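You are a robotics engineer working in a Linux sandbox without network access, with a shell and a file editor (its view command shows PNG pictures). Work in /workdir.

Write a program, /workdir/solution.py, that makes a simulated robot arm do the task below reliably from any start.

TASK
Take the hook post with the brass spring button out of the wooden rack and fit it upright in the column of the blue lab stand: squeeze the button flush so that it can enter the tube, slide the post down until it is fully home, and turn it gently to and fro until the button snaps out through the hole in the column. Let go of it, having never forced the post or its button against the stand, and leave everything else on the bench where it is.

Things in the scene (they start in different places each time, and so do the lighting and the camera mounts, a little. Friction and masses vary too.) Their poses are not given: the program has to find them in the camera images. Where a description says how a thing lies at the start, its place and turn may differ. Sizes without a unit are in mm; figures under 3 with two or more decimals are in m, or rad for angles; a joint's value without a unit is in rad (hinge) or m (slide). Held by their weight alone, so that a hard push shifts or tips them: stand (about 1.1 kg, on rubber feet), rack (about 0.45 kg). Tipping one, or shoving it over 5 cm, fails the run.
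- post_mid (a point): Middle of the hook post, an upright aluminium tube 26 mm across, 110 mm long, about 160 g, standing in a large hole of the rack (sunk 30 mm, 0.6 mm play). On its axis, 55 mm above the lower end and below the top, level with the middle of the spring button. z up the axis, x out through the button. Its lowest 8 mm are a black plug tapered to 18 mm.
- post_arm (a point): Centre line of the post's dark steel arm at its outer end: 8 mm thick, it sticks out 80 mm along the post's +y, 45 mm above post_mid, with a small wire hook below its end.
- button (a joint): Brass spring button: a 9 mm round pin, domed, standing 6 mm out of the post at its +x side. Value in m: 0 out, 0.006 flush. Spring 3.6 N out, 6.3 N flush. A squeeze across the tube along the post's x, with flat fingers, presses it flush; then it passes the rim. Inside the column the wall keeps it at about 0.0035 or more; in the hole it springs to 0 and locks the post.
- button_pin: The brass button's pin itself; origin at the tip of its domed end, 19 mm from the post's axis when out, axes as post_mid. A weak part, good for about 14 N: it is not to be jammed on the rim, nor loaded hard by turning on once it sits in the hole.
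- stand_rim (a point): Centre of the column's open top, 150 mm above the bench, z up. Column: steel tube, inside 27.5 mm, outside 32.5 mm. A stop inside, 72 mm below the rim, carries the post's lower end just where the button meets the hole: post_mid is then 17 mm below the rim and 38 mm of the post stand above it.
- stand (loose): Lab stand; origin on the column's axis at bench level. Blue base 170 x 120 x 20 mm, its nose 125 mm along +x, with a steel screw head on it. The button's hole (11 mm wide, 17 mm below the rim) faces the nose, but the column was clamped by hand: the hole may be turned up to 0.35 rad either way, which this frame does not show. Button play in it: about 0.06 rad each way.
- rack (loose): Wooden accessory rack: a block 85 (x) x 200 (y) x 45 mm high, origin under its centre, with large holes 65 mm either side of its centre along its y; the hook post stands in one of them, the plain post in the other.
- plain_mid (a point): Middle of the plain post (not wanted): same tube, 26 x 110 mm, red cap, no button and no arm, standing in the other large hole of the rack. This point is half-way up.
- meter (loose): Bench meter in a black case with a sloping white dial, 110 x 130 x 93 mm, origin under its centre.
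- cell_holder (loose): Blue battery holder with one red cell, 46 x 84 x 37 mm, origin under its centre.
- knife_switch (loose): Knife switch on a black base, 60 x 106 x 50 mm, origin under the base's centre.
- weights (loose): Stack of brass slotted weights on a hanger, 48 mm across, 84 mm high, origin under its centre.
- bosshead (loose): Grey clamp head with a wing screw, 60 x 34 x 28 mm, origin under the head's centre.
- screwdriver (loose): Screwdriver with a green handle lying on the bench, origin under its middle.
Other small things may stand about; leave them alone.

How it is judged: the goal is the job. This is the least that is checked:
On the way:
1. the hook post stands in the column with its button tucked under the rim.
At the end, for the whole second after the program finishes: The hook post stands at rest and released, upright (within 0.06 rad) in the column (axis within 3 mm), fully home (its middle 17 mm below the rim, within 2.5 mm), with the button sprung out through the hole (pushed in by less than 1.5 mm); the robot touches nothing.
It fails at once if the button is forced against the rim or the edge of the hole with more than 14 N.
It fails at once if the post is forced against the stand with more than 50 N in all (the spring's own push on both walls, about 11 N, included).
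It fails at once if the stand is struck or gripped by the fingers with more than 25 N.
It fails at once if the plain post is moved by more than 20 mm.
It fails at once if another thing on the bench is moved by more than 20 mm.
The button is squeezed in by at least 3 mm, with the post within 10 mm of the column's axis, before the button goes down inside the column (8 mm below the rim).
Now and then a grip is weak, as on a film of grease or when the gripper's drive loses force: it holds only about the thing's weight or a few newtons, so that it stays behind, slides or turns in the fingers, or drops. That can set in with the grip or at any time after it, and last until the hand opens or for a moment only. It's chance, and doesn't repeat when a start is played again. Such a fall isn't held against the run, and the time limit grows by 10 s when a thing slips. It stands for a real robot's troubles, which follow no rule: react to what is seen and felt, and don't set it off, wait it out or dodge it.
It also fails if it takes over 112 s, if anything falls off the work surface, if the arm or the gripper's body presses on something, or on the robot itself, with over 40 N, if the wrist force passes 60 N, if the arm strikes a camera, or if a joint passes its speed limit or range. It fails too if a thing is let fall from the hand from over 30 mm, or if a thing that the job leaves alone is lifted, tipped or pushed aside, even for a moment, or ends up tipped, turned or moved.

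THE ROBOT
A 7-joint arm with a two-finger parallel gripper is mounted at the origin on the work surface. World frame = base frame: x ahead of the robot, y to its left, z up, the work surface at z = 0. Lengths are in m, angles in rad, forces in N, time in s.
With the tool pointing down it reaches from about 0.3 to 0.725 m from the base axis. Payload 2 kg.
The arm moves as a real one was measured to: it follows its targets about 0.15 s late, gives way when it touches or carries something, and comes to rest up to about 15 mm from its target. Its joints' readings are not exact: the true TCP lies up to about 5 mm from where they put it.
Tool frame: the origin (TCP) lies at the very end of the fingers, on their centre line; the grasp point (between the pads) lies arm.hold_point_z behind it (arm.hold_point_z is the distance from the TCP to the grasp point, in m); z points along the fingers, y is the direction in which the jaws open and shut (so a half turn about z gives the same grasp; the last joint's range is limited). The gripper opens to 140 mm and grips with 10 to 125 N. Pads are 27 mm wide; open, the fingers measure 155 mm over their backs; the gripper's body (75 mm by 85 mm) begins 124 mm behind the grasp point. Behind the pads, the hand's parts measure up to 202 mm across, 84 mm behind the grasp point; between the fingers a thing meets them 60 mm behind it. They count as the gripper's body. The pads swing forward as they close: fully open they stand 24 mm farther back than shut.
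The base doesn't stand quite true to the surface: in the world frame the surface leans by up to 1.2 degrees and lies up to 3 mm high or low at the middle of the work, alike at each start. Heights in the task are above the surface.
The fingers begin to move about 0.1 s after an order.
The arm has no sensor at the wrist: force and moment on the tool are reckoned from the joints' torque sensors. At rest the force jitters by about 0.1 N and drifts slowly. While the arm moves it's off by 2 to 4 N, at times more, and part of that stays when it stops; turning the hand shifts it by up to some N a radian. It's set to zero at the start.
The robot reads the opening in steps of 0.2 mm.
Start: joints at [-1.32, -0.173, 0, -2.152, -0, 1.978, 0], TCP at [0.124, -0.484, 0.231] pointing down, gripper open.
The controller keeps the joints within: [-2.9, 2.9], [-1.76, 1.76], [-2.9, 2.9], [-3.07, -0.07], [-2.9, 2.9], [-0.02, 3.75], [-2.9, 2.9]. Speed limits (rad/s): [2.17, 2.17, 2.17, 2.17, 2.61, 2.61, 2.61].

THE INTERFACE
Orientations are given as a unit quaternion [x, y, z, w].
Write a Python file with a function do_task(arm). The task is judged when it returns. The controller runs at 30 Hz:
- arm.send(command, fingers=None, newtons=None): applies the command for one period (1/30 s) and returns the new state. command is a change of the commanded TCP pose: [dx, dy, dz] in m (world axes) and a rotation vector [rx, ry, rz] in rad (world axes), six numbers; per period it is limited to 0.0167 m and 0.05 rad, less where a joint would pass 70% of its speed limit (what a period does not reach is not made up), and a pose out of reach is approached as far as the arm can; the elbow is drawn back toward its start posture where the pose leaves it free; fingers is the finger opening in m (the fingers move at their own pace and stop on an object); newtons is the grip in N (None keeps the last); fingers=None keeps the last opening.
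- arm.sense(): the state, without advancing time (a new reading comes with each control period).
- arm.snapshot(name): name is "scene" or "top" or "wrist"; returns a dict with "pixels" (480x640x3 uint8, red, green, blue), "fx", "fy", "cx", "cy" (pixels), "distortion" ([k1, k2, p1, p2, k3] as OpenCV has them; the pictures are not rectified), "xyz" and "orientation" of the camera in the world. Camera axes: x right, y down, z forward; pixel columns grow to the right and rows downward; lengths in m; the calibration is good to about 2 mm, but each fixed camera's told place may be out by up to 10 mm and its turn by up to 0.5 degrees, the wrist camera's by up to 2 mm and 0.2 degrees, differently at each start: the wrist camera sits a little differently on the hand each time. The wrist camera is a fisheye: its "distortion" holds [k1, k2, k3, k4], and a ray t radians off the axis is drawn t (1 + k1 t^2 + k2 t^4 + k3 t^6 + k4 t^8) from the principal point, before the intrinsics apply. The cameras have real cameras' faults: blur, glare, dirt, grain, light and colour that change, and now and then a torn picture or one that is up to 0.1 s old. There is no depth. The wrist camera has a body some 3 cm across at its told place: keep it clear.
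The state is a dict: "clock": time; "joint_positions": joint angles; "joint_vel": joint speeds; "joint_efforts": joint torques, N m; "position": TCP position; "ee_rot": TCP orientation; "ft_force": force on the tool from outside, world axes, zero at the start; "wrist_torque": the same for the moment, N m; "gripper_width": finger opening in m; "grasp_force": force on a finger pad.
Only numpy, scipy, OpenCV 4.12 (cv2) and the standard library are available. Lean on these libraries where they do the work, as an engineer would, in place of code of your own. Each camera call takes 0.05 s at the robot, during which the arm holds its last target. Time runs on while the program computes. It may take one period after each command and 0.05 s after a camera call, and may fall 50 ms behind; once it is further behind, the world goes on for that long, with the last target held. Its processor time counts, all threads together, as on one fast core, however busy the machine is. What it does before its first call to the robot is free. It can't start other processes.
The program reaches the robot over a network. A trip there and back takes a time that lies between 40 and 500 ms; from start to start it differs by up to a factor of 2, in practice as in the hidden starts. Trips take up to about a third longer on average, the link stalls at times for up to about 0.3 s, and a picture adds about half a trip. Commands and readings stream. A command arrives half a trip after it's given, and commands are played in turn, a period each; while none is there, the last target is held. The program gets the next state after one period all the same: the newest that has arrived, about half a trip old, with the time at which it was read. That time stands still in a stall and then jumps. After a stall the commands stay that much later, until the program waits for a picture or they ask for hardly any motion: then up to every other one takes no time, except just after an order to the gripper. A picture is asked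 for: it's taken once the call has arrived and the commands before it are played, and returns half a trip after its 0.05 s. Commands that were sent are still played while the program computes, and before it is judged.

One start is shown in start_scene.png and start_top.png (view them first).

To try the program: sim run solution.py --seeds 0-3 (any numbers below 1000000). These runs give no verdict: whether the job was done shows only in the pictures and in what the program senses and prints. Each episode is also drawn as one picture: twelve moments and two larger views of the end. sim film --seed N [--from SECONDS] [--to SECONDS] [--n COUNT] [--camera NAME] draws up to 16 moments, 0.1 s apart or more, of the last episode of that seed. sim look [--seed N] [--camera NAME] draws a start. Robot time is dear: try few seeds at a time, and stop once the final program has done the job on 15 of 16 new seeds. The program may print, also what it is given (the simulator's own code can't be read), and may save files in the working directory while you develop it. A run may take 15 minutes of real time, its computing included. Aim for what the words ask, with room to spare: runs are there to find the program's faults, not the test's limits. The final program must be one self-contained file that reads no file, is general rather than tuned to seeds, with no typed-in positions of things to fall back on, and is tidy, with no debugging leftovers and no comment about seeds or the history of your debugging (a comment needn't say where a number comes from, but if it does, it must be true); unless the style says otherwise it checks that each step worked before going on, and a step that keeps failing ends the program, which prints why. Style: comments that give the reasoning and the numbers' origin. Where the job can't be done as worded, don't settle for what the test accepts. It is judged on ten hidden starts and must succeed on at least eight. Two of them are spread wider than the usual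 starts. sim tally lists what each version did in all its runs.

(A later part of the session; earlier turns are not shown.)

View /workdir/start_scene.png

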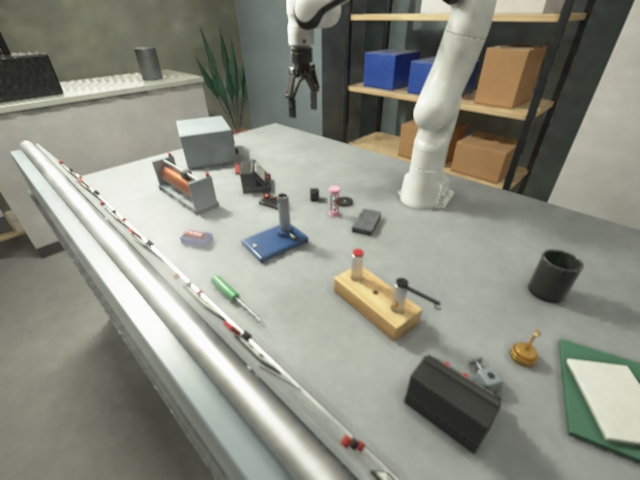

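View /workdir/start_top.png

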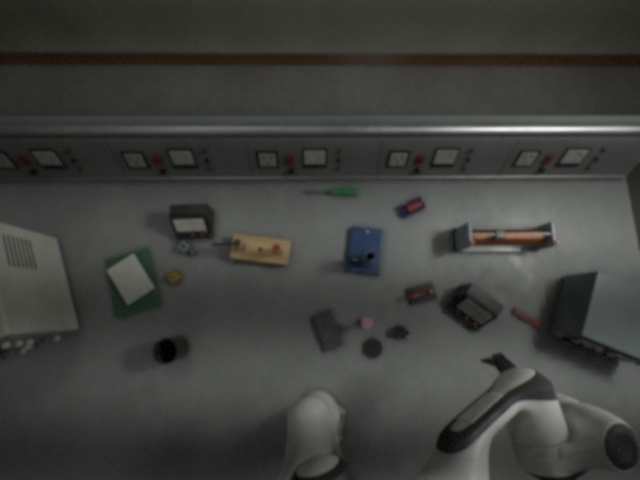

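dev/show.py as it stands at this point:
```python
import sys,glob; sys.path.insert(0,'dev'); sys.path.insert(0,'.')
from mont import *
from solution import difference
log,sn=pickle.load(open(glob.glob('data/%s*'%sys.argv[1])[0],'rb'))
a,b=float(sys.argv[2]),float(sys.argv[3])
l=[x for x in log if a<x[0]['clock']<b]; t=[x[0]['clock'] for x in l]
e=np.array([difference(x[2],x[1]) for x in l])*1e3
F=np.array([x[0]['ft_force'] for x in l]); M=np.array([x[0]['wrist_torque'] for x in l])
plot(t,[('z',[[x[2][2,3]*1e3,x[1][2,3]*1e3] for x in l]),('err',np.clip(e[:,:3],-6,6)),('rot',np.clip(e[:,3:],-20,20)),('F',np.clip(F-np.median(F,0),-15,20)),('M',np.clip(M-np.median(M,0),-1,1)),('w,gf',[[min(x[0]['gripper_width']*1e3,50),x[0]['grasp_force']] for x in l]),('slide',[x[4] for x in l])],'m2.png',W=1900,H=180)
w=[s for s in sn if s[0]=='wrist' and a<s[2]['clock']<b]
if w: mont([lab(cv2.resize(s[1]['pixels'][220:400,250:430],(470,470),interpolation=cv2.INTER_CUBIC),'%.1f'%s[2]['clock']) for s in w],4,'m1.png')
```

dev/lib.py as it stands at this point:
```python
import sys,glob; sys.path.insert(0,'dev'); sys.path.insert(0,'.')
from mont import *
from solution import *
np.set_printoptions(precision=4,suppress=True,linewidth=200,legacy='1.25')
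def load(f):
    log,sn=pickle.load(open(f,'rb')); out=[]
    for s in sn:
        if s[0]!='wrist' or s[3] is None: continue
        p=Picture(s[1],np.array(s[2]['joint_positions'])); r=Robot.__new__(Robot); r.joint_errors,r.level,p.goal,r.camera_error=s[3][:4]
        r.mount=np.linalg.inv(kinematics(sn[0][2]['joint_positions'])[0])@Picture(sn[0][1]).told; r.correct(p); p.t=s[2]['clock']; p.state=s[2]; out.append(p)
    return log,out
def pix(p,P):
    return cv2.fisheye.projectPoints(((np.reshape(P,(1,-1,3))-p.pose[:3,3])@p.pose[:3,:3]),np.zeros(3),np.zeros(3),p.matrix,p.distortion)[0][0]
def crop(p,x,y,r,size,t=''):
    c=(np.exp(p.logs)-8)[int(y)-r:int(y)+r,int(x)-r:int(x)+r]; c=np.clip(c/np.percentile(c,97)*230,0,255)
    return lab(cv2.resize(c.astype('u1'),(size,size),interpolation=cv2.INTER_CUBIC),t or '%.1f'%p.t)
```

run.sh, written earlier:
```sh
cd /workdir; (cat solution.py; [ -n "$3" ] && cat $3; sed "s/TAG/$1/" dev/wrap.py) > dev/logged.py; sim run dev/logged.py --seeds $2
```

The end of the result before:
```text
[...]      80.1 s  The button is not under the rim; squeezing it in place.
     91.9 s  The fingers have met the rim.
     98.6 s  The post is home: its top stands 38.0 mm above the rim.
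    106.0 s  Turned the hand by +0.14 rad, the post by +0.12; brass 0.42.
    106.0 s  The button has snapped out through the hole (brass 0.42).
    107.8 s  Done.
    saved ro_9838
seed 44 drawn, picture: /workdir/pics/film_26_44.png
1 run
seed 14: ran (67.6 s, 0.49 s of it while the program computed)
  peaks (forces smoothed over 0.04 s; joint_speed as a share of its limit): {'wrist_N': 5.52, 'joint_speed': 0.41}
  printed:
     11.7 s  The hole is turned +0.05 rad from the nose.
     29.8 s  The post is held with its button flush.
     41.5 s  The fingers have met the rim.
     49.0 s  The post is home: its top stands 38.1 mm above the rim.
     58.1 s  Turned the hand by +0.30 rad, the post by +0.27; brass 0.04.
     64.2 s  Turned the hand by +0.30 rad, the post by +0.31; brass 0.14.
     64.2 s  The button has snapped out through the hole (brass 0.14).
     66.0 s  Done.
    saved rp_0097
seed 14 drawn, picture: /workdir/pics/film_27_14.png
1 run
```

```bash
cd /workdir; python3 dev/show.py ro_ 25 50; python3 - <<'EOF'
import sys; sys.path.insert(0,'dev')
from lib import *
ims=[]
log,P=load(glob.glob('data/rm_*')[0])
for p in P[4:8]: ims.append(crop(p,320,230,80,470))
log,P=load(glob.glob('data/ro_*')[0])
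for p in [p for p in P if 40<p.t<51][:4]: ims.append(crop(p,340,300,80,470))
log,P=load(glob.glob('data/rp_*')[0])
for p in P[-4:]: ims.append(crop(p,335,295,40,470))
mont(ims,4,'m1.png')
EOF
```

View /workdir/m1.png

View /workdir/m2.png

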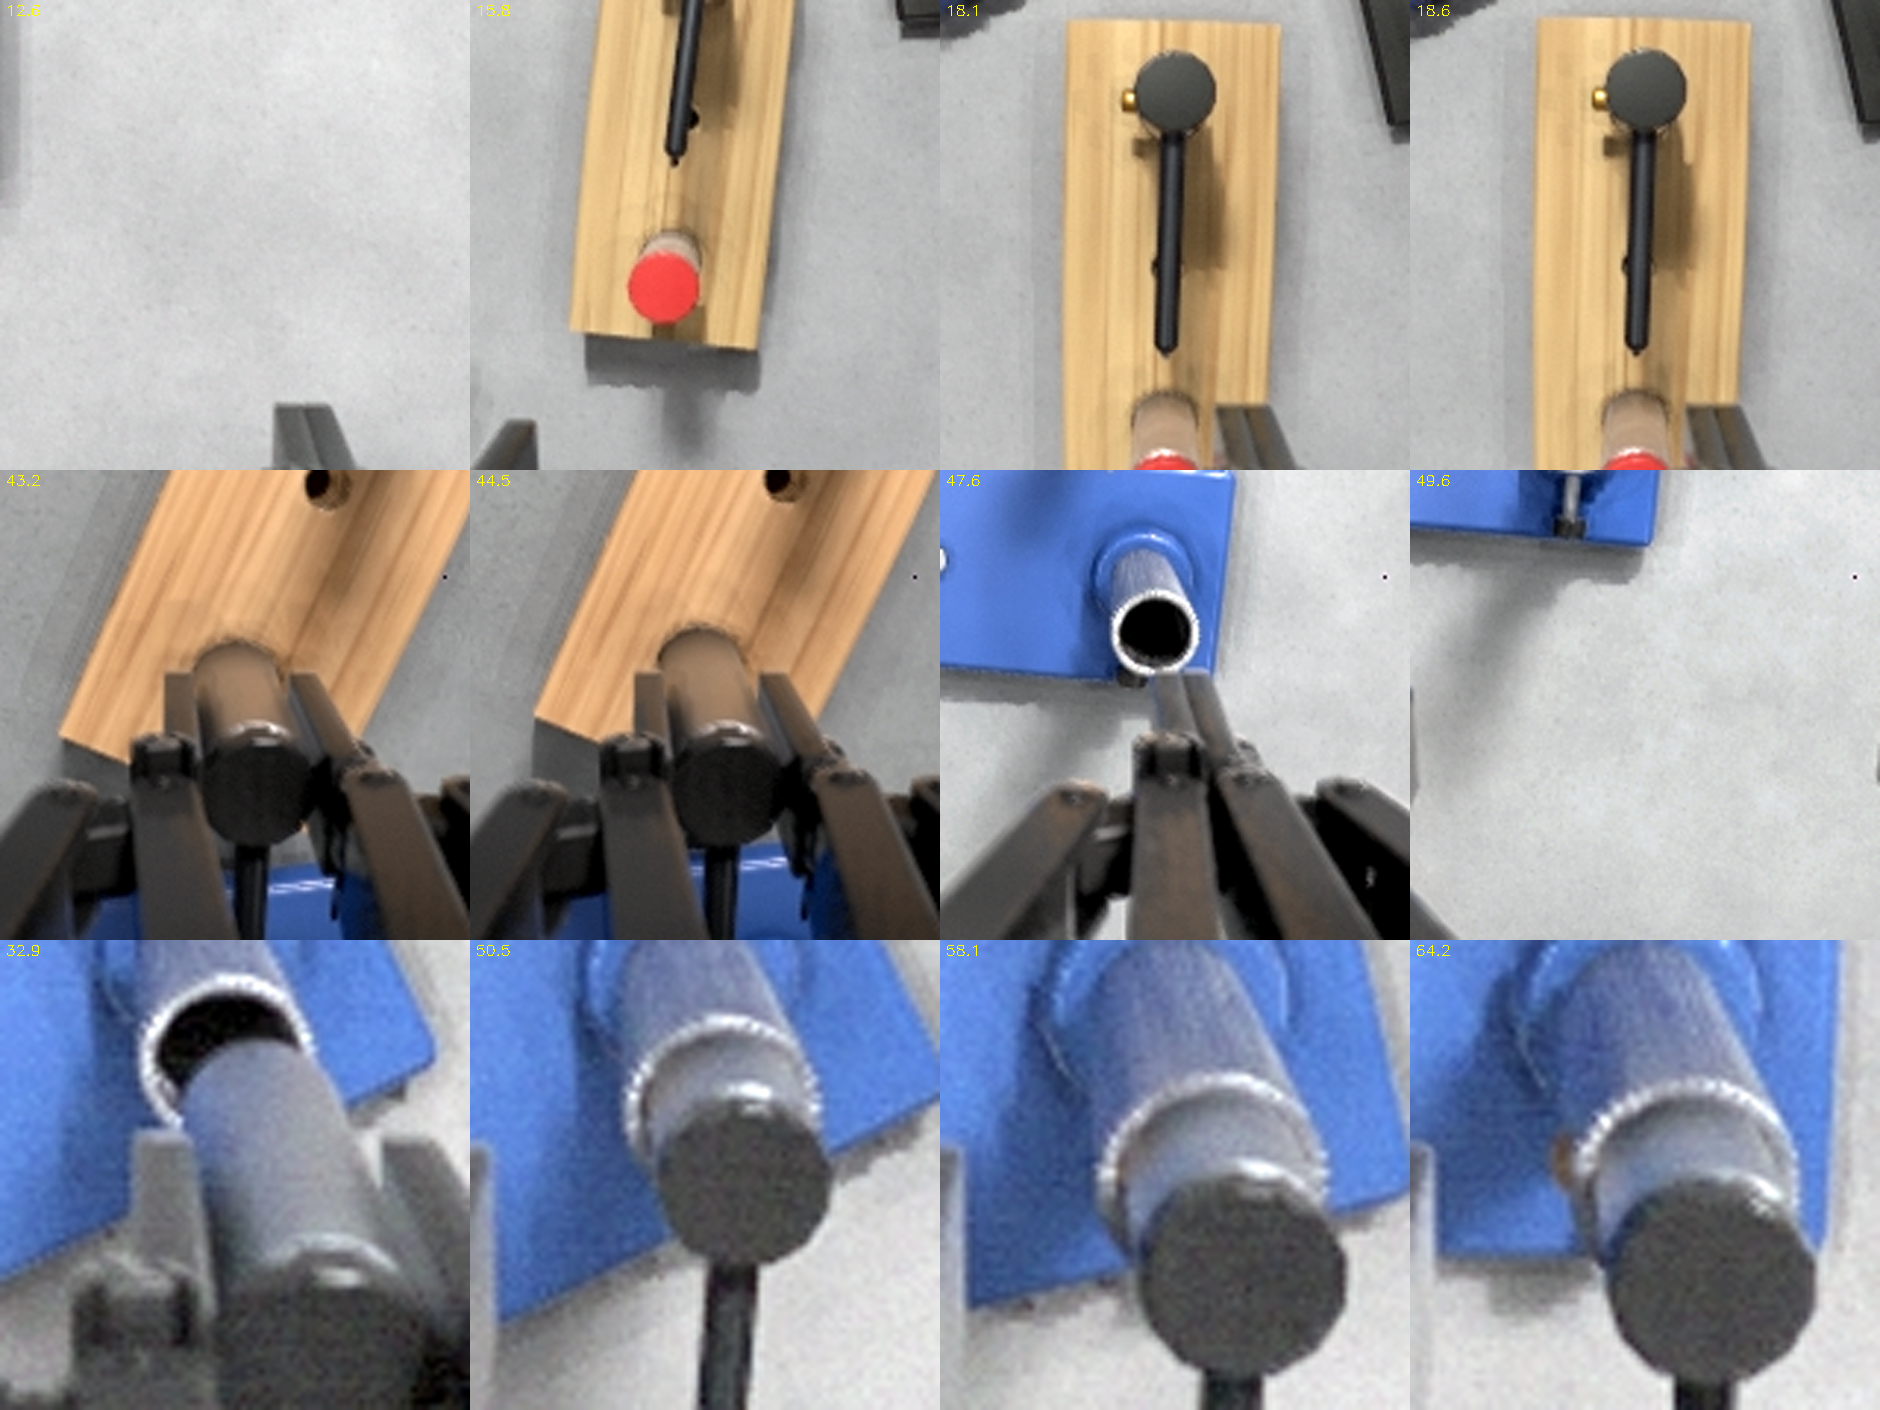

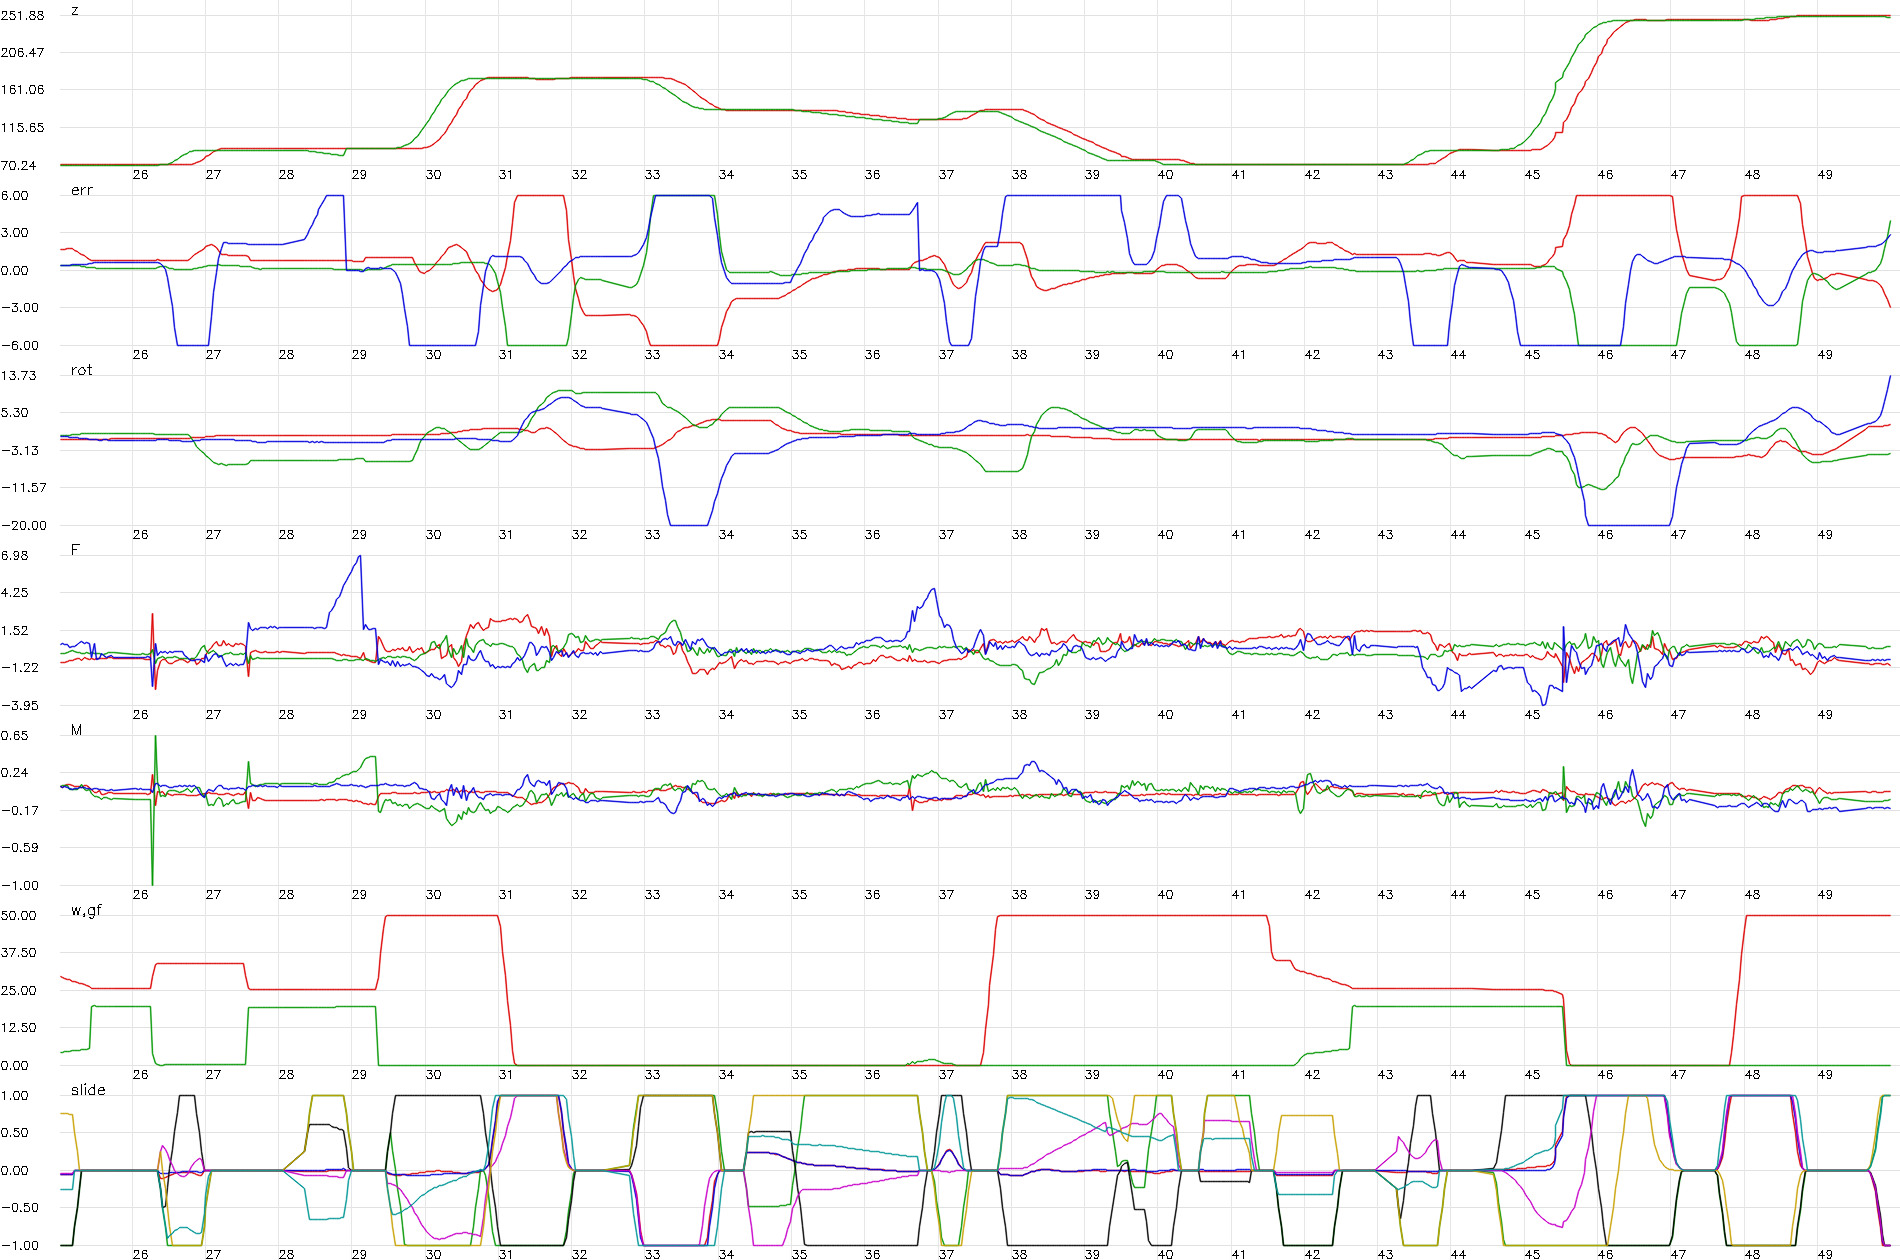

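```bash
cd /workdir && cat -n solution.py | sed -n 1,480p
```

```bash
cd /workdir && cat -n solution.py | sed -n 481,1000p
```

```bash
cd /workdir && cat dev/lib.py; cat dev/t7.py; cat dev/run.sh; ls dev data | head -120; sim tally
```

```text
     1	"""Take the hook post out of the rack and lock it into the column of the lab stand.
     2	
     3	1. A fixed camera finds the stand and the rack roughly, by colour.
     4	2. Wrist pictures of the column give its rim, its axis and the direction of its hole, and at the
     5	   same time calibrate the wrist's joint readings: the fit has only 1.5 mm of play.
     6	3. The post's top is felt, and the post is gripped with the very ends of the fingers level with the
     7	   middle of the button. That squeezes the button flush and leaves its lower half uncovered.
     8	4. The post goes down the column, button toward the hole, until the fingers meet the rim. The
     9	   button's lower half is then inside, so the wall keeps it in when the fingers open.
    10	5. The shut fingers push the post home. Unless the brass then plainly stands out of the hole, the
    11	   post is turned to and fro in a grip so light that it slips before the button is loaded hard.
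    12	
    13	Units are m, rad, N and s. A "yaw" is the direction in which the button (or the hole) faces.
    14	"""
    15	import cv2
    16	import numpy as np
    17	from scipy.optimize import least_squares
    18	from scipy.spatial.transform import Rotation
    19	
    20	cv2.setNumThreads(1)  # the time of all threads is charged, so more of them gain nothing
    21	
    22	# Sizes from the task description.
    23	POST_RADIUS, POST_HALF = 0.013, 0.055
    24	BUTTON_RADIUS, BUTTON_TIP = 0.0045, 0.019
    25	ARM_DROP, ARM_RADIUS = 0.010, 0.004  # the arm's centre line lies ARM_DROP below the post's top
    26	RACK_SIZE, RACK_HEIGHT, RACK_HOLES, RACK_DEPTH = (0.085, 0.200), 0.045, 0.065, 0.030
    27	TOP_IN_RACK = RACK_HEIGHT - RACK_DEPTH + 2 * POST_HALF
    28	BASE_SIZE, BASE_AHEAD = (0.170, 0.120), 0.040  # the base's centre lies BASE_AHEAD before the column
    29	RIM_HEIGHT, BORE_RADIUS, COLUMN_RADIUS, HOLE_DEPTH = 0.150, 0.01375, 0.01625, 0.017
    30	PAD_HALF = 0.0135
    31	# Sizes read off wrist pictures: the black cap's flat top, and the height of the base's outline,
    32	# which lies below its 20 mm top because its edges are rounded.
    33	CAP_RADIUS, BASE_EDGE = 0.012, 0.015
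    34	
    35	UP = np.array([0.0, 0.0, 1.0])
    36	
    37	
    38	class Failure(Exception):
    39	    """A step that cannot be completed; the text says why."""
    40	
    41	
    42	# ---------------------------------------------------------------------------------------- geometry
    43	# A pose is a 4 x 4 matrix; a twist is a shift and a rotation vector, both in world axes.
    44	
    45	def heading(angle):
    46	    """Level unit vector(s) in the given direction(s)."""
    47	    angle = np.asarray(angle, float)
    48	    return np.stack([np.cos(angle), np.sin(angle), np.zeros_like(angle)], -1)
    49	
    50	
    51	def wrap(angle):
    52	    return (angle + np.pi) % (2 * np.pi) - np.pi
    53	
    54	
    55	def at_height(point, height):
    56	    return np.array([point[0], point[1], height])
    57	
    58	
    59	def make_pose(position, rotation):
    60	    pose = np.eye(4)
    61	    pose[:3, :3], pose[:3, 3] = rotation.as_matrix(), position
    62	    return pose
    63	
    64	
    65	def difference(to, since):
    66	    """The twist that takes one pose to another."""
    67	    turn = Rotation.from_matrix(to[:3, :3] @ since[:3, :3].T)
    68	    return np.r_[to[:3, 3] - since[:3, 3], turn.as_rotvec()]
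    69	
    70	
    71	def shifted(pose, twist):
    72	    turn = Rotation.from_rotvec(twist[3:]) * Rotation.from_matrix(pose[:3, :3])
    73	    return make_pose(pose[:3, 3] + twist[:3], turn)
    74	
    75	
    76	def raised(pose, rise):
    77	    return shifted(pose, np.r_[rise * UP, 0, 0, 0])
    78	
    79	
    80	def hand_down(position, yaw):
    81	    """Hand pointing down with its jaws along yaw. The post's arm then lies between the fingers,
    82	    on the side away from the wrist camera."""
    83	    return make_pose(position, Rotation.from_euler("xz", [np.pi, yaw + np.pi / 2]))
    84	
    85	
    86	def hand_yaw(pose):
    87	    return np.arctan2(pose[1, 1], pose[0, 1])
    88	
    89	
    90	def azimuth(pose):
    91	    return np.arctan2(pose[1, 3], pose[0, 3])
    92	
    93	
    94	def last_joint(pose):
    95	    """Angle of the last joint for a hand that points down: zero when the tool's x points outward."""
    96	    return wrap(azimuth(pose) - hand_yaw(pose) - np.pi / 2)
    97	
    98	
    99	def half_turn(point, yaw):
   100	    """0, or pi where the usual grip would bring the last joint within 0.25 rad of its limit."""
   101	    return 0.0 if abs(last_joint(hand_down(point, yaw))) < 2.65 else np.pi
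   102	
   103	
   104	# ------------------------------------------------------------------------------------------ vision
   105	# Everything is measured by projecting points of the known shapes into the picture, which takes care
   106	# of lens and perspective. Logarithms of the pixel values make the tests blind to the light's level.
   107	# A function that cannot see its object well enough returns None.
   108	
   109	class Picture:
   110	    """A snapshot with its camera model. Wrist pictures come with the joints' readings."""
   111	
   112	    def __init__(self, shot, joints=None):
   113	        self.joints = joints
   114	        self.logs = np.log(shot["pixels"].astype(np.float32) + 8)  # the 8 tames the grain in the black
   115	        # The grey bench fills most of any picture, so the median tint is that of the light.
   116	        thumbnail = self.logs[::8, ::8].reshape(-1, 3)
   117	        self.logs -= np.median(thumbnail - thumbnail[:, 1:2], axis=0)
   118	        self.told = make_pose(shot["xyz"], Rotation.from_quat(shot["orientation"]))
   119	        self.pose, self.hand = self.told, None  # Robot.correct() refines these for wrist pictures
   120	        self.matrix = np.array([[shot["fx"], 0, shot["cx"]], [0, shot["fy"], shot["cy"]], [0, 0, 1.0]])
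   121	        self.distortion = np.array(shot["distortion"], float)
   122	        self.lens = cv2 if joints is None else cv2.fisheye
   123	
   124	    def sample(self, points):
   125	        """Log colours at a (rows, columns, 3) array of world points."""
   126	        local = (points.reshape(1, -1, 3) - self.pose[:3, 3]) @ self.pose[:3, :3]
   127	        where = self.lens.projectPoints(local, np.zeros(3), np.zeros(3), self.matrix, self.distortion)[0]
   128	        where = where.reshape(*points.shape[:2], 2).astype(np.float32)
   129	        return cv2.remap(self.logs, where, None, cv2.INTER_LINEAR, borderMode=cv2.BORDER_REPLICATE)
   130	
   131	    def sample_in_hand(self, points):
   132	        """The same for points given in the tool frame."""
   133	        return self.sample(points @ self.hand[:3, :3].T + self.hand[:3, 3])
   134	
   135	    def slide(self, point, height):
   136	        """Move a sighted point along its line of sight to a better known height."""
   137	        ray = point - self.pose[:3, 3]
   138	        return point + ray * (height - point[2]) / ray[2]
   139	
   140	
   141	def brightness(logs):
   142	    return logs.mean(-1)
   143	
   144	
   145	def darkness(logs):
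   146	    return -logs.mean(-1)
   147	
   148	
   149	def warmth(logs):
   150	    """Red over blue: above zero for wood and brass, zero for grey, below it for the blue base."""
   151	    return logs[..., 0] - logs[..., 2]
   152	
   153	
   154	def blueness(logs):
   155	    """Capped at 1, like woodness, so that a small vivid thing cannot outscore a large pale one."""
   156	    return np.clip(-warmth(logs) / 0.4, 0, 1)
   157	
   158	
   159	def woodness(logs):
   160	    red, green, blue = np.moveaxis(logs, -1, 0)
   161	    return np.clip(np.minimum((red - blue) / 0.3, (green - blue) / 0.12), 0, 1) * (red > green - 0.03)
   162	
   163	
   164	def square(half, step):
   165	    """A level grid of points around the origin."""
   166	    ticks = np.arange(-round(half / step), round(half / step) + 1) * step
   167	    return np.stack(np.meshgrid(ticks, ticks, [0.0], indexing="ij"), -1)[:, :, 0]
   168	
   169	
   170	def search(picture, quality, shape, reach, centre, slack, step, yaws=(0.0,)):
   171	    """Place a level shape, within slack of centre, where the quality inside it most exceeds that
   172	    around it. shape(x, y) gives both masks out to reach. Returns the excess, the place and the yaw."""
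   173	    field = quality(picture.sample(centre + square(reach + slack, step))).astype(np.float32)
   174	    local = square(reach, step)
   175	    best = (-np.inf, centre, 0.0)
   176	    for yaw in yaws:
   177	        inside, around = shape(local @ heading(yaw), local @ heading(yaw + np.pi / 2))
   178	        kernel = (inside / inside.sum() - around / around.sum()).astype(np.float32)
   179	        scores = cv2.matchTemplate(field, kernel, cv2.TM_CCORR)
   180	        if scores.max() > best[0]:
   181	            cell = np.array(np.unravel_index(scores.argmax(), scores.shape))
   182	            best = (scores.max(), centre + np.r_[(cell - (len(scores) - 1) / 2) * step, 0], yaw)
   183	    return best
   184	
   185	
   186	def smooth(rows, blur):
   187	    return cv2.GaussianBlur(rows, (0, 0), blur, sigmaY=0.1)
   188	
   189	
   190	def slopes(rows, blur=1.5):
   191	    return np.gradient(smooth(rows, blur), axis=1)
   192	
   193	
   194	def peaks(rows, ticks):
   195	    """Where each row is highest, refined between the ticks with a parabola."""
   196	    k = np.clip(rows.argmax(1), 1, len(ticks) - 2)
   197	    before, top, after = (rows[np.arange(len(k)), k + d] for d in (-1, 0, 1))
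   198	    shift = np.clip(0.5 * (before - after) / np.minimum(before - 2 * top + after, -1e-9), -1, 1)
   199	    return ticks[k] + shift * (ticks[1] - ticks[0])
   200	
   201	
   202	def robust_fit(design, values, tolerance):
   203	    """Linear fit that ignores stray values. Also returns the share of values that agree with it."""
   204	    start = np.linalg.lstsq(design, np.full(len(values), np.median(values)), rcond=None)[0]
   205	    fit = least_squares(lambda c: (design @ c - values) / tolerance, start, loss="cauchy", f_scale=0.5, x_scale="jac")
   206	    return fit.x, np.mean(abs(fit.fun) < 1)
   207	
   208	
   209	def find_block(picture, colour, size, centre, slack):
   210	    """Centre and turn (but for a half turn) of a coloured rectangle: the stand's base or the rack."""
   211	    def shape(x, y):
   212	        out = np.maximum(abs(x) - size[0] / 2, abs(y) - size[1] / 2)
   213	        return out < 0, (out > 0.004) & (out < 0.020)
   214	    yaws = np.linspace(-np.pi / 2, np.pi / 2, 30, endpoint=False)
   215	    score, centre, yaw = search(picture, colour, shape, 0.135, centre, slack, 0.005, yaws)
   216	    # From the top camera these two were measured to score above 0.5, all else about 0.2 at most.
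   217	    return (centre, yaw) if score > 0.3 else None
   218	
   219	
   220	def fit_base(picture, foot, nose):
   221	    """The column's foot and the nose's direction, from the outline of the base seen from above."""
   222	    (length, width), run = BASE_SIZE, np.linspace(-0.4, 0.4, 15)
   223	    sides = [np.c_[run * length, np.full(15, s * width / 2)] for s in (-1, 1)]
   224	    sides += [np.c_[np.full(15, s * length / 2), run * width] for s in (-1, 1)]
   225	    outline = np.vstack(sides) + [BASE_AHEAD, 0]
   226	    normals = np.repeat([(0, -1), (0, 1), (-1, 0), (1, 0)], 15, axis=0)
   227	    # How far each point moves outward for a shift, a turn and an even growth of the outline.
   228	    design = np.c_[normals, outline[:, 0] * normals[:, 1] - outline[:, 1] * normals[:, 0], np.ones(60)]
   229	    for span in (0.012, 0.005, 0.003):
   230	        ticks, axes = np.arange(-span, span, 0.0004), heading([nose, nose + np.pi / 2])
   231	        blue = -warmth(picture.sample(foot + (outline[:, None] + normals[:, None] * ticks[:, None]) @ axes))
   232	        blue -= np.median(blue[:, -1])
   233	        blue = np.minimum(blue, 0.6 * np.median(blue[:, 0]))  # so that glints on the edge count for little
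   234	        fit, agree = robust_fit(design, peaks(-slopes(blue, 2.0), ticks), 0.0012)
   235	        foot, nose = foot + fit[:2] @ axes, nose + fit[2]
   236	    return (foot, nose) if agree > 0.6 else None
   237	
   238	
   239	def fit_dark_disc(picture, centre, radius):
   240	    """Refine the centre of a level dark disc (the bore, the post's cap) from its edge."""
   241	    rays = heading(np.linspace(0, 2 * np.pi, 72, endpoint=False))
   242	    for span in (0.004, 0.0025):
   243	        ticks = np.arange(-span, span, 0.00025)
   244	        light = brightness(picture.sample(centre + rays[:, None] * (radius + ticks[:, None])))
   245	        fit, agree = robust_fit(np.c_[rays[:, :2], np.ones(72)], peaks(slopes(light), ticks), 0.0006)
   246	        centre = centre + np.r_[fit[:2], 0]
   247	    return centre if agree > 0.45 and abs(fit[2]) < 0.002 else None
   248	
   249	
   250	def find_rim(picture, guess, slack):
   251	    """Centre of the empty column's top: a bright ring round a dark bore."""
   252	    def shape(x, y):
   253	        r = np.hypot(x, y)
   254	        return (r > BORE_RADIUS) & (r < COLUMN_RADIUS), (r > 0.007) & (r < BORE_RADIUS - 0.001)
   255	    score, centre, _ = search(picture, brightness, shape, 0.018, guess, slack, 0.001)
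   256	    return fit_dark_disc(picture, centre, BORE_RADIUS) if score > 0.3 else None
   257	
   258	
   259	def find_hole(picture, rim, nose):
   260	    """Direction of the hole. Seen from behind, through the bore, it is a light patch in the dark far wall."""
   261	    angles = nose + np.arange(-0.95, 0.951, 0.01)
   262	    depths = HOLE_DEPTH + np.arange(-0.0025, 0.0026, 0.0005)
   263	    wall = rim + heading(angles) * (BORE_RADIUS + COLUMN_RADIUS) / 2 - depths[:, None, None] * UP
   264	    slope = slopes(np.exp(picture.sample(wall)[..., 2] / 2).mean(0)[None], 4.0)[0]
   265	    best = (0.04, None)
   266	    for half in range(26, 38):  # 11 mm of wall span 0.37 rad either way, less where the hole's sides hide it
   267	        both_edges = np.sqrt(np.maximum(slope[:-2 * half], 0) * np.maximum(-slope[2 * half:], 0))
   268	        if both_edges.max() > best[0]:
   269	            best = (both_edges.max(), peaks(both_edges[None], angles[half:-half])[0])
   270	    return best[1]
   271	
   272	
   273	def find_post(picture, places, slack):
   274	    """Top and yaw of the hook post, if it stands near one of the places, from its dark cap and arm."""
   275	    def shape(x, y):
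   276	        arm = np.hypot(x, y - np.clip(y, 0, 0.075)) - ARM_RADIUS
   277	        out = np.minimum(np.hypot(x, y) - POST_RADIUS, arm)
   278	        return out < -0.0005, (out > 0.002) & (out < 0.008)
   279	    yaws = np.linspace(-np.pi, np.pi, 72, endpoint=False)
   280	    matches = [search(picture, darkness, shape, 0.09, place, slack, 0.002, yaws) for place in places]
   281	    score, top, yaw = max(matches, key=lambda match: match[0])
   282	    top = fit_dark_disc(picture, top, POST_RADIUS) if score > 0.15 else None
   283	    if top is None:
   284	        return None
   285	    # Refine the yaw: just outside both edges of the arm it must be lighter than just inside them.
   286	    yaws = yaw + np.arange(-0.15, 0.151, 0.005)
   287	    line = top - ARM_DROP * UP + np.arange(0.022, 0.0701, 0.003)[:, None, None] * heading(yaws + np.pi / 2)
   288	    light = [brightness(picture.sample(line + s * ARM_RADIUS * heading(yaws))) for s in (-1.3, -0.7, 0.7, 1.3)]
   289	    fits = smooth(np.tanh((light[0] - light[1] - light[2] + light[3]) / 0.6).mean(0)[None], 2.0)
   290	    return (top, peaks(fits, yaws)[0]) if fits.max() > 0.3 else None
   291	
   292	
   293	def finger_middle(picture):
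   294	    """Where along the jaws the shut fingers appear. Not being at zero is the camera mount's error."""
   295	    across, back = np.meshgrid(np.arange(-0.014, 0.014, 0.00025), np.linspace(-0.020, -0.004, 9))
   296	    light = brightness(picture.sample_in_hand(np.stack([np.full_like(back, -PAD_HALF), across, back], -1)))
   297	    slope, ticks = slopes(light.mean(0)[None]), across[0]
   298	    left, right = (peaks(s * slope[:, s * ticks > 0.003], ticks[s * ticks > 0.003])[0] for s in (-1, 1))
   299	    return (left + right) / 2 if abs(right - left - 0.014) < 0.002 else None  # they appear 14 mm across
   300	
   301	
   302	def cap_edges(picture, near, span):
   303	    """How far from its ideal place in the hand the cap's far edge appears, on either side of the arm.
   304	
   305	    It is looked for within span of near; NaN where it does not show. The reading changes by 0.4 mm
   306	    for each mm that the post slides, and the two sides part when a swing makes up for a slide."""
   307	    edges = np.full(2, np.nan)
   308	    for k, side in enumerate((-1, 1)):
   309	        if np.isfinite(near[k]):
   310	            arc = CAP_RADIUS * heading(side * np.radians(np.arange(26, 49, 2))) - POST_HALF * UP
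   311	            ticks = near[k] + np.arange(-span, span, 0.0002)
   312	            light = brightness(picture.sample_in_hand(arc[:, None] + ticks[:, None] * heading(0.0)))
   313	            slope = slopes(light, 2.0).mean(0)[None]
   314	            if slope.max() > 0.015:
   315	                edges[k] = peaks(slope, ticks)[0]
   316	    return edges
   317	
   318	
   319	def find_held_post(pictures):
   320	    """Lower end (in the tool frame) and swing of a post that has shifted between the pads.
   321	
   322	    The pads keep it in one plane, which leaves a slide, a swing and a small offset. These are searched
   323	    for the outline with the best edges in all pictures: the background's edges differ between them."""
   324	    camera = (np.linalg.inv(pictures[0].hand) @ pictures[0].pose)[:3, 3]
   325	    jaws, pivot = np.array([0.0, 1.0, 0.0]), 0.008  # the axis passes the pads about this far from their ends
   326	    # Distance below the top, radius, angles round the axis in degrees, and whether the inside is dark.
   327	    outlines = [(0.0, CAP_RADIUS, np.r_[-60:-24:7, 25:61:7], True),  # the cap's far edge
   328	                (0.005, POST_RADIUS, np.r_[130:231:10], True),  # the cap's near edge
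   329	                (0.102, POST_RADIUS, np.r_[120:241:10], False),  # the tube's lower end
   330	                (np.tile(np.linspace(0.062, 0.098, 5), 2), POST_RADIUS, np.repeat([-95, 85], 5), False)]  # its sides
   331	
   332	    def place(slide, swing, offset):
   333	        axis = np.stack([np.sin(swing), 0 * swing, -np.cos(swing)], -1)[:, None]
   334	        through = np.stack([offset, 0 * offset, 0 * offset - pivot], -1)[:, None]
   335	        return through + (POST_HALF - pivot - slide)[:, None, None] * axis, axis
   336	
   337	    def score(top, axis):
   338	        total = 0
   339	        for drop, radius, degrees, dark_inside in outlines:
   340	            angles = np.radians(degrees)[:, None]
   341	            out = np.cos(angles) * np.cross(axis, jaws) + np.sin(angles) * jaws
   342	            edge = top - np.reshape(drop, (-1, 1)) * axis + radius * out
   343	            across = np.cross(edge - camera, np.cross(axis, out) if np.isscalar(drop) else axis)
   344	            across *= np.sign(np.sum(across * out, -1, keepdims=True)) / np.linalg.norm(across, axis=-1, keepdims=True)
   345	            steps = np.array([picture.sample_in_hand(edge + 0.0009 * across)  # a good pixel to either side
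   346	                              - picture.sample_in_hand(edge - 0.0009 * across) for picture in pictures])
   347	            steps = np.tanh((steps.mean(-1) if dark_inside else np.sqrt((steps ** 2).mean(-1))) / 0.3)
   348	            total = total + (steps.mean(0) + steps.min(0)).mean(1) / 2
   349	        return total
   350	
   351	    best = np.array([0.024, 0.25, 0.0])  # the arm's weight swings the post one way rather than the other
   352	    for spans in ([(0.027, 13), (0.6, 81), (0.005, 7)], [(0.005, 11), (0.04, 11), (0.003, 11)]):
   353	        grid = best + np.stack(np.meshgrid(*[np.linspace(-h, h, n) for h, n in spans]), -1).reshape(-1, 3)
   354	        scores = score(*place(*grid.T))
   355	        best = grid[scores.argmax()]
   356	    top, axis = place(*best[:, None])
   357	    return ((top - 2 * POST_HALF * axis).ravel(), best[1]) if scores.max() > 1.5 else None  # of 4 at best
   358	
   359	
   360	def brass_showing(picture, rim, yaw):
   361	    """Warmth of the warmest spot where a sprung button stands out of the column. The camera must look
   362	    down along the wall there, so that a button which is still inside stays hidden."""
   363	    spot = rim - HOLE_DEPTH * UP + (COLUMN_RADIUS + BUTTON_TIP) / 2 * heading(yaw)
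   364	    return cv2.GaussianBlur(warmth(picture.sample(spot + square(0.007, 0.0005))), (0, 0), 1.5).max()
   365	
   366	
   367	# ------------------------------------------------------------------------------------------- robot
   368	
   369	PERIOD = 1 / 30
   370	SPEED_LIMITS = np.array([2.17] * 4 + [2.61] * 3)
   371	# Link lengths, offsets and quarter twists of a Franka Panda (modified Denavit-Hartenberg), and the distances
   372	# of flange and TCP along the last axis. With these the joints' readings give exactly the TCP that is reported.
   373	LINKS = [(0, 0.333, 0), (0, 0, -1), (0, 0.316, 1), (0.0825, 0, 1), (-0.0825, 0.384, -1), (0, 0, 1), (0.088, 0, 1)]
   374	FLANGE, TOOL = 0.107, 0.350866
   375	# The arm acts like springs in the joints and at the flange (about 1 N per mm at the TCP) that pull against dry
   376	# friction, which is what leaves it short of its target. The stiffnesses are round values that match a press on
   377	# the bench; the torques (N m) are fitted to slow test moves. Making up for all of the friction would risk hunting.
   378	JOINT_STIFFNESS = np.diag([40.0, 30, 50, 25, 35, 25, 10])
   379	FLANGE_STIFFNESS = np.diag([750.0] * 3 + [15.0] * 3)
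   380	FRICTION = 0.85 * np.array([0.95, 1.25, 0.7, 0.95, 0.83, 0.95, 0.5])
   381	STANDING_TORQUE = np.array([0.35, -1.15, 0.1, 0.25, -0.15, 0.19, 0.075])
   382	# The wanted motion at which a joint's friction is made up in full. It is larger for joints 1 and 3, which are
   383	# often sliding already as the elbow is drawn back, and would overshoot.
   384	SLIDE_SCALE = np.array([0.005, 0.0015, 0.005, 0.0015, 0.002, 0.0015, 0.002])
   385	DEAD_BAND = np.array([0.0002] * 3 + [0.001] * 3)  # errors too small to chase
   386	# The axes on which the measured pose is fed back. None are in contact, where that would build up force.
   387	ALL, ACROSS, NONE = np.ones(6), np.array([1.0, 1, 0, 1, 1, 1]), np.zeros(6)
   388	
   389	
   390	def kinematics(joints):
   391	    """TCP pose, and the Jacobians of TCP and flange."""
   392	    pose, frames = np.eye(4), []
   393	    for (a, d, s), q in zip(LINKS, joints):
   394	        c, cq, sq = 1 - abs(s), np.cos(q), np.sin(q)
   395	        pose = pose @ [[cq, -sq, 0, a], [sq * c, cq * c, -s, -d * s], [sq * s, cq * s, c, d * c], [0, 0, 0, 1]]
   396	        frames.append(pose[:3, 2:].copy())
   397	    axes, pivots = np.transpose(frames, (2, 0, 1))
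   398	    tcp, flange = (np.hstack([np.cross(axes, pivots[-1] + reach * axes[-1] - pivots), axes]).T
   399	                   for reach in (TOOL, FLANGE))
   400	    pose[:3, 3] += TOOL * axes[-1]
   401	    return pose, tcp, flange
   402	
   403	
   404	def fit_wrist_errors(sightings):
   405	    """One point, sighted in three or more wrist pictures, and the errors of the last three joints' readings
   406	    that make the lines of sight meet. These three joints can stand for any small turn of the hand."""
   407	    rays = [(point - picture.pose[:3, 3]) @ picture.pose[:3, :3] for picture, point in sightings]
   408	    mounts = [np.linalg.inv(kinematics(picture.joints)[0]) @ picture.told for picture, _ in sightings]
   409	
   410	    def misfit(x):
   411	        out = [x[3:] / 0.02]  # 0.02 rad at the wrist is about the 5 mm by which the TCP may be out
   412	        for (picture, _), ray, mount in zip(sightings, rays, mounts):
   413	            camera = kinematics(picture.joints + np.r_[0, 0, 0, 0, x[3:]])[0] @ mount
   414	            seen = (x[:3] - camera[:3, 3]) @ camera[:3, :3]
   415	            out.append((seen / np.linalg.norm(seen) - ray / np.linalg.norm(ray)) / 0.0006)  # a fifth of a pixel
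   416	        return np.concatenate(out)
   417	    fit = least_squares(misfit, np.r_[sightings[0][1], 0, 0, 0], x_scale=1e-3)
   418	    return fit.x[:3], np.r_[0, 0, 0, 0, fit.x[3:]]
   419	
   420	
   421	class Robot:
   422	    """The arm, made to follow a goal pose to about a millimetre.
   423	
   424	    Poses are in the working frame, which recalibrate() sets true to the stand's column."""
   425	
   426	    def __init__(self, arm):
   427	        self.arm = arm
   428	        self.joint_errors, self.level, self.camera_error = np.zeros(7), np.eye(4), 0.0
   429	        self.read(arm.sense())
   430	        self.goal, self.sent = self.pose.copy(), self.pose.copy()
   431	        self.trim, self.sliding = np.zeros(6), np.zeros(7)
   432	        self.forces, self.heights = [], []
   433	        self.delay, self.picture_times = 0.4, []  # from a command to the reading of its effect; look() measures it
   434	        self.mount = np.linalg.inv(self.pose) @ Picture(arm.snapshot("wrist")).told
   435	
   436	    def read(self, state):
   437	        self.state, self.width, self.grip = state, state["gripper_width"], state["grasp_force"]
   438	        self.joints = np.array(state["joint_positions"])
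   439	        pose, self.jacobian, self.flange_jacobian = kinematics(self.joints + self.joint_errors)
   440	        self.pose = self.level @ pose
   441	
   442	    def recalibrate(self, joint_errors, level):
   443	        """Adopt a new calibration without moving."""
   444	        before = self.pose
   445	        self.joint_errors, self.level = joint_errors, level
   446	        self.read(self.state)
   447	        self.goal = self.pose @ np.linalg.inv(before) @ self.goal
   448	
   449	    def correct(self, picture):
   450	        """Give a wrist picture its camera and hand poses under the present calibration."""
   451	        true, told = (kinematics(picture.joints + errors)[0] for errors in (self.joint_errors, 0))
   452	        picture.pose = self.level @ true @ np.linalg.inv(told) @ picture.told
   453	        picture.hand = picture.pose @ np.linalg.inv(self.mount)
   454	        picture.pose[:3, 3] -= self.camera_error * picture.hand[:3, 1]
   455	        return picture
   456	
   457	    def step(self, twist=NONE, hold=NONE, fingers=None, newtons=None):
   458	        """One period: move the goal by twist, and command a pose that leads it by what the arm will lack."""
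   459	        error = hold * difference(self.goal, self.pose)
   460	        self.goal = shifted(self.goal, twist)
   461	        # An integrator, slow enough to be stable under the delay, takes up what the model misses.
   462	        excess = np.clip(error - np.clip(error, -DEAD_BAND, DEAD_BAND), -20 * DEAD_BAND, 20 * DEAD_BAND)
   463	        self.trim = np.clip(self.trim + 0.6 * PERIOD / self.delay * excess, -40 * DEAD_BAND, 40 * DEAD_BAND)
   464	        # Friction opposes the way each joint has to go over the next ten periods.
   465	        inverse = np.linalg.pinv(self.jacobian)
   466	        wanted = np.clip(inverse @ (10 * twist + error) / SLIDE_SCALE, -1, 1)
   467	        self.sliding += np.clip(wanted - self.sliding, -0.25, 0.25)
   468	        stiffness = JOINT_STIFFNESS + self.flange_jacobian.T @ FLANGE_STIFFNESS @ self.flange_jacobian
   469	        lead = np.linalg.solve(stiffness, FRICTION * self.sliding + STANDING_TORQUE) - self.joint_errors
   470	        target = shifted(np.linalg.inv(self.level) @ self.goal, self.jacobian @ lead + self.trim)
   471	        # Stay inside the controller's limits for a period, because it does not make up what it cuts off.
   472	        command = difference(target, self.sent)
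   473	        command /= max(1, np.linalg.norm(command[:3]) / 0.016, np.linalg.norm(command[3:]) / 0.048,
   474	                       np.max(abs(inverse @ command) / (0.55 * SPEED_LIMITS * PERIOD)))
   475	        self.sent = shifted(self.sent, command)
   476	        self.read(self.arm.send(command.tolist(), fingers=fingers, newtons=newtons))
   477	        self.forces.append(self.state["ft_force"][2])
   478	        self.heights.append(self.pose[2, 3])
   479	
   480	    def wait(self, seconds):
```

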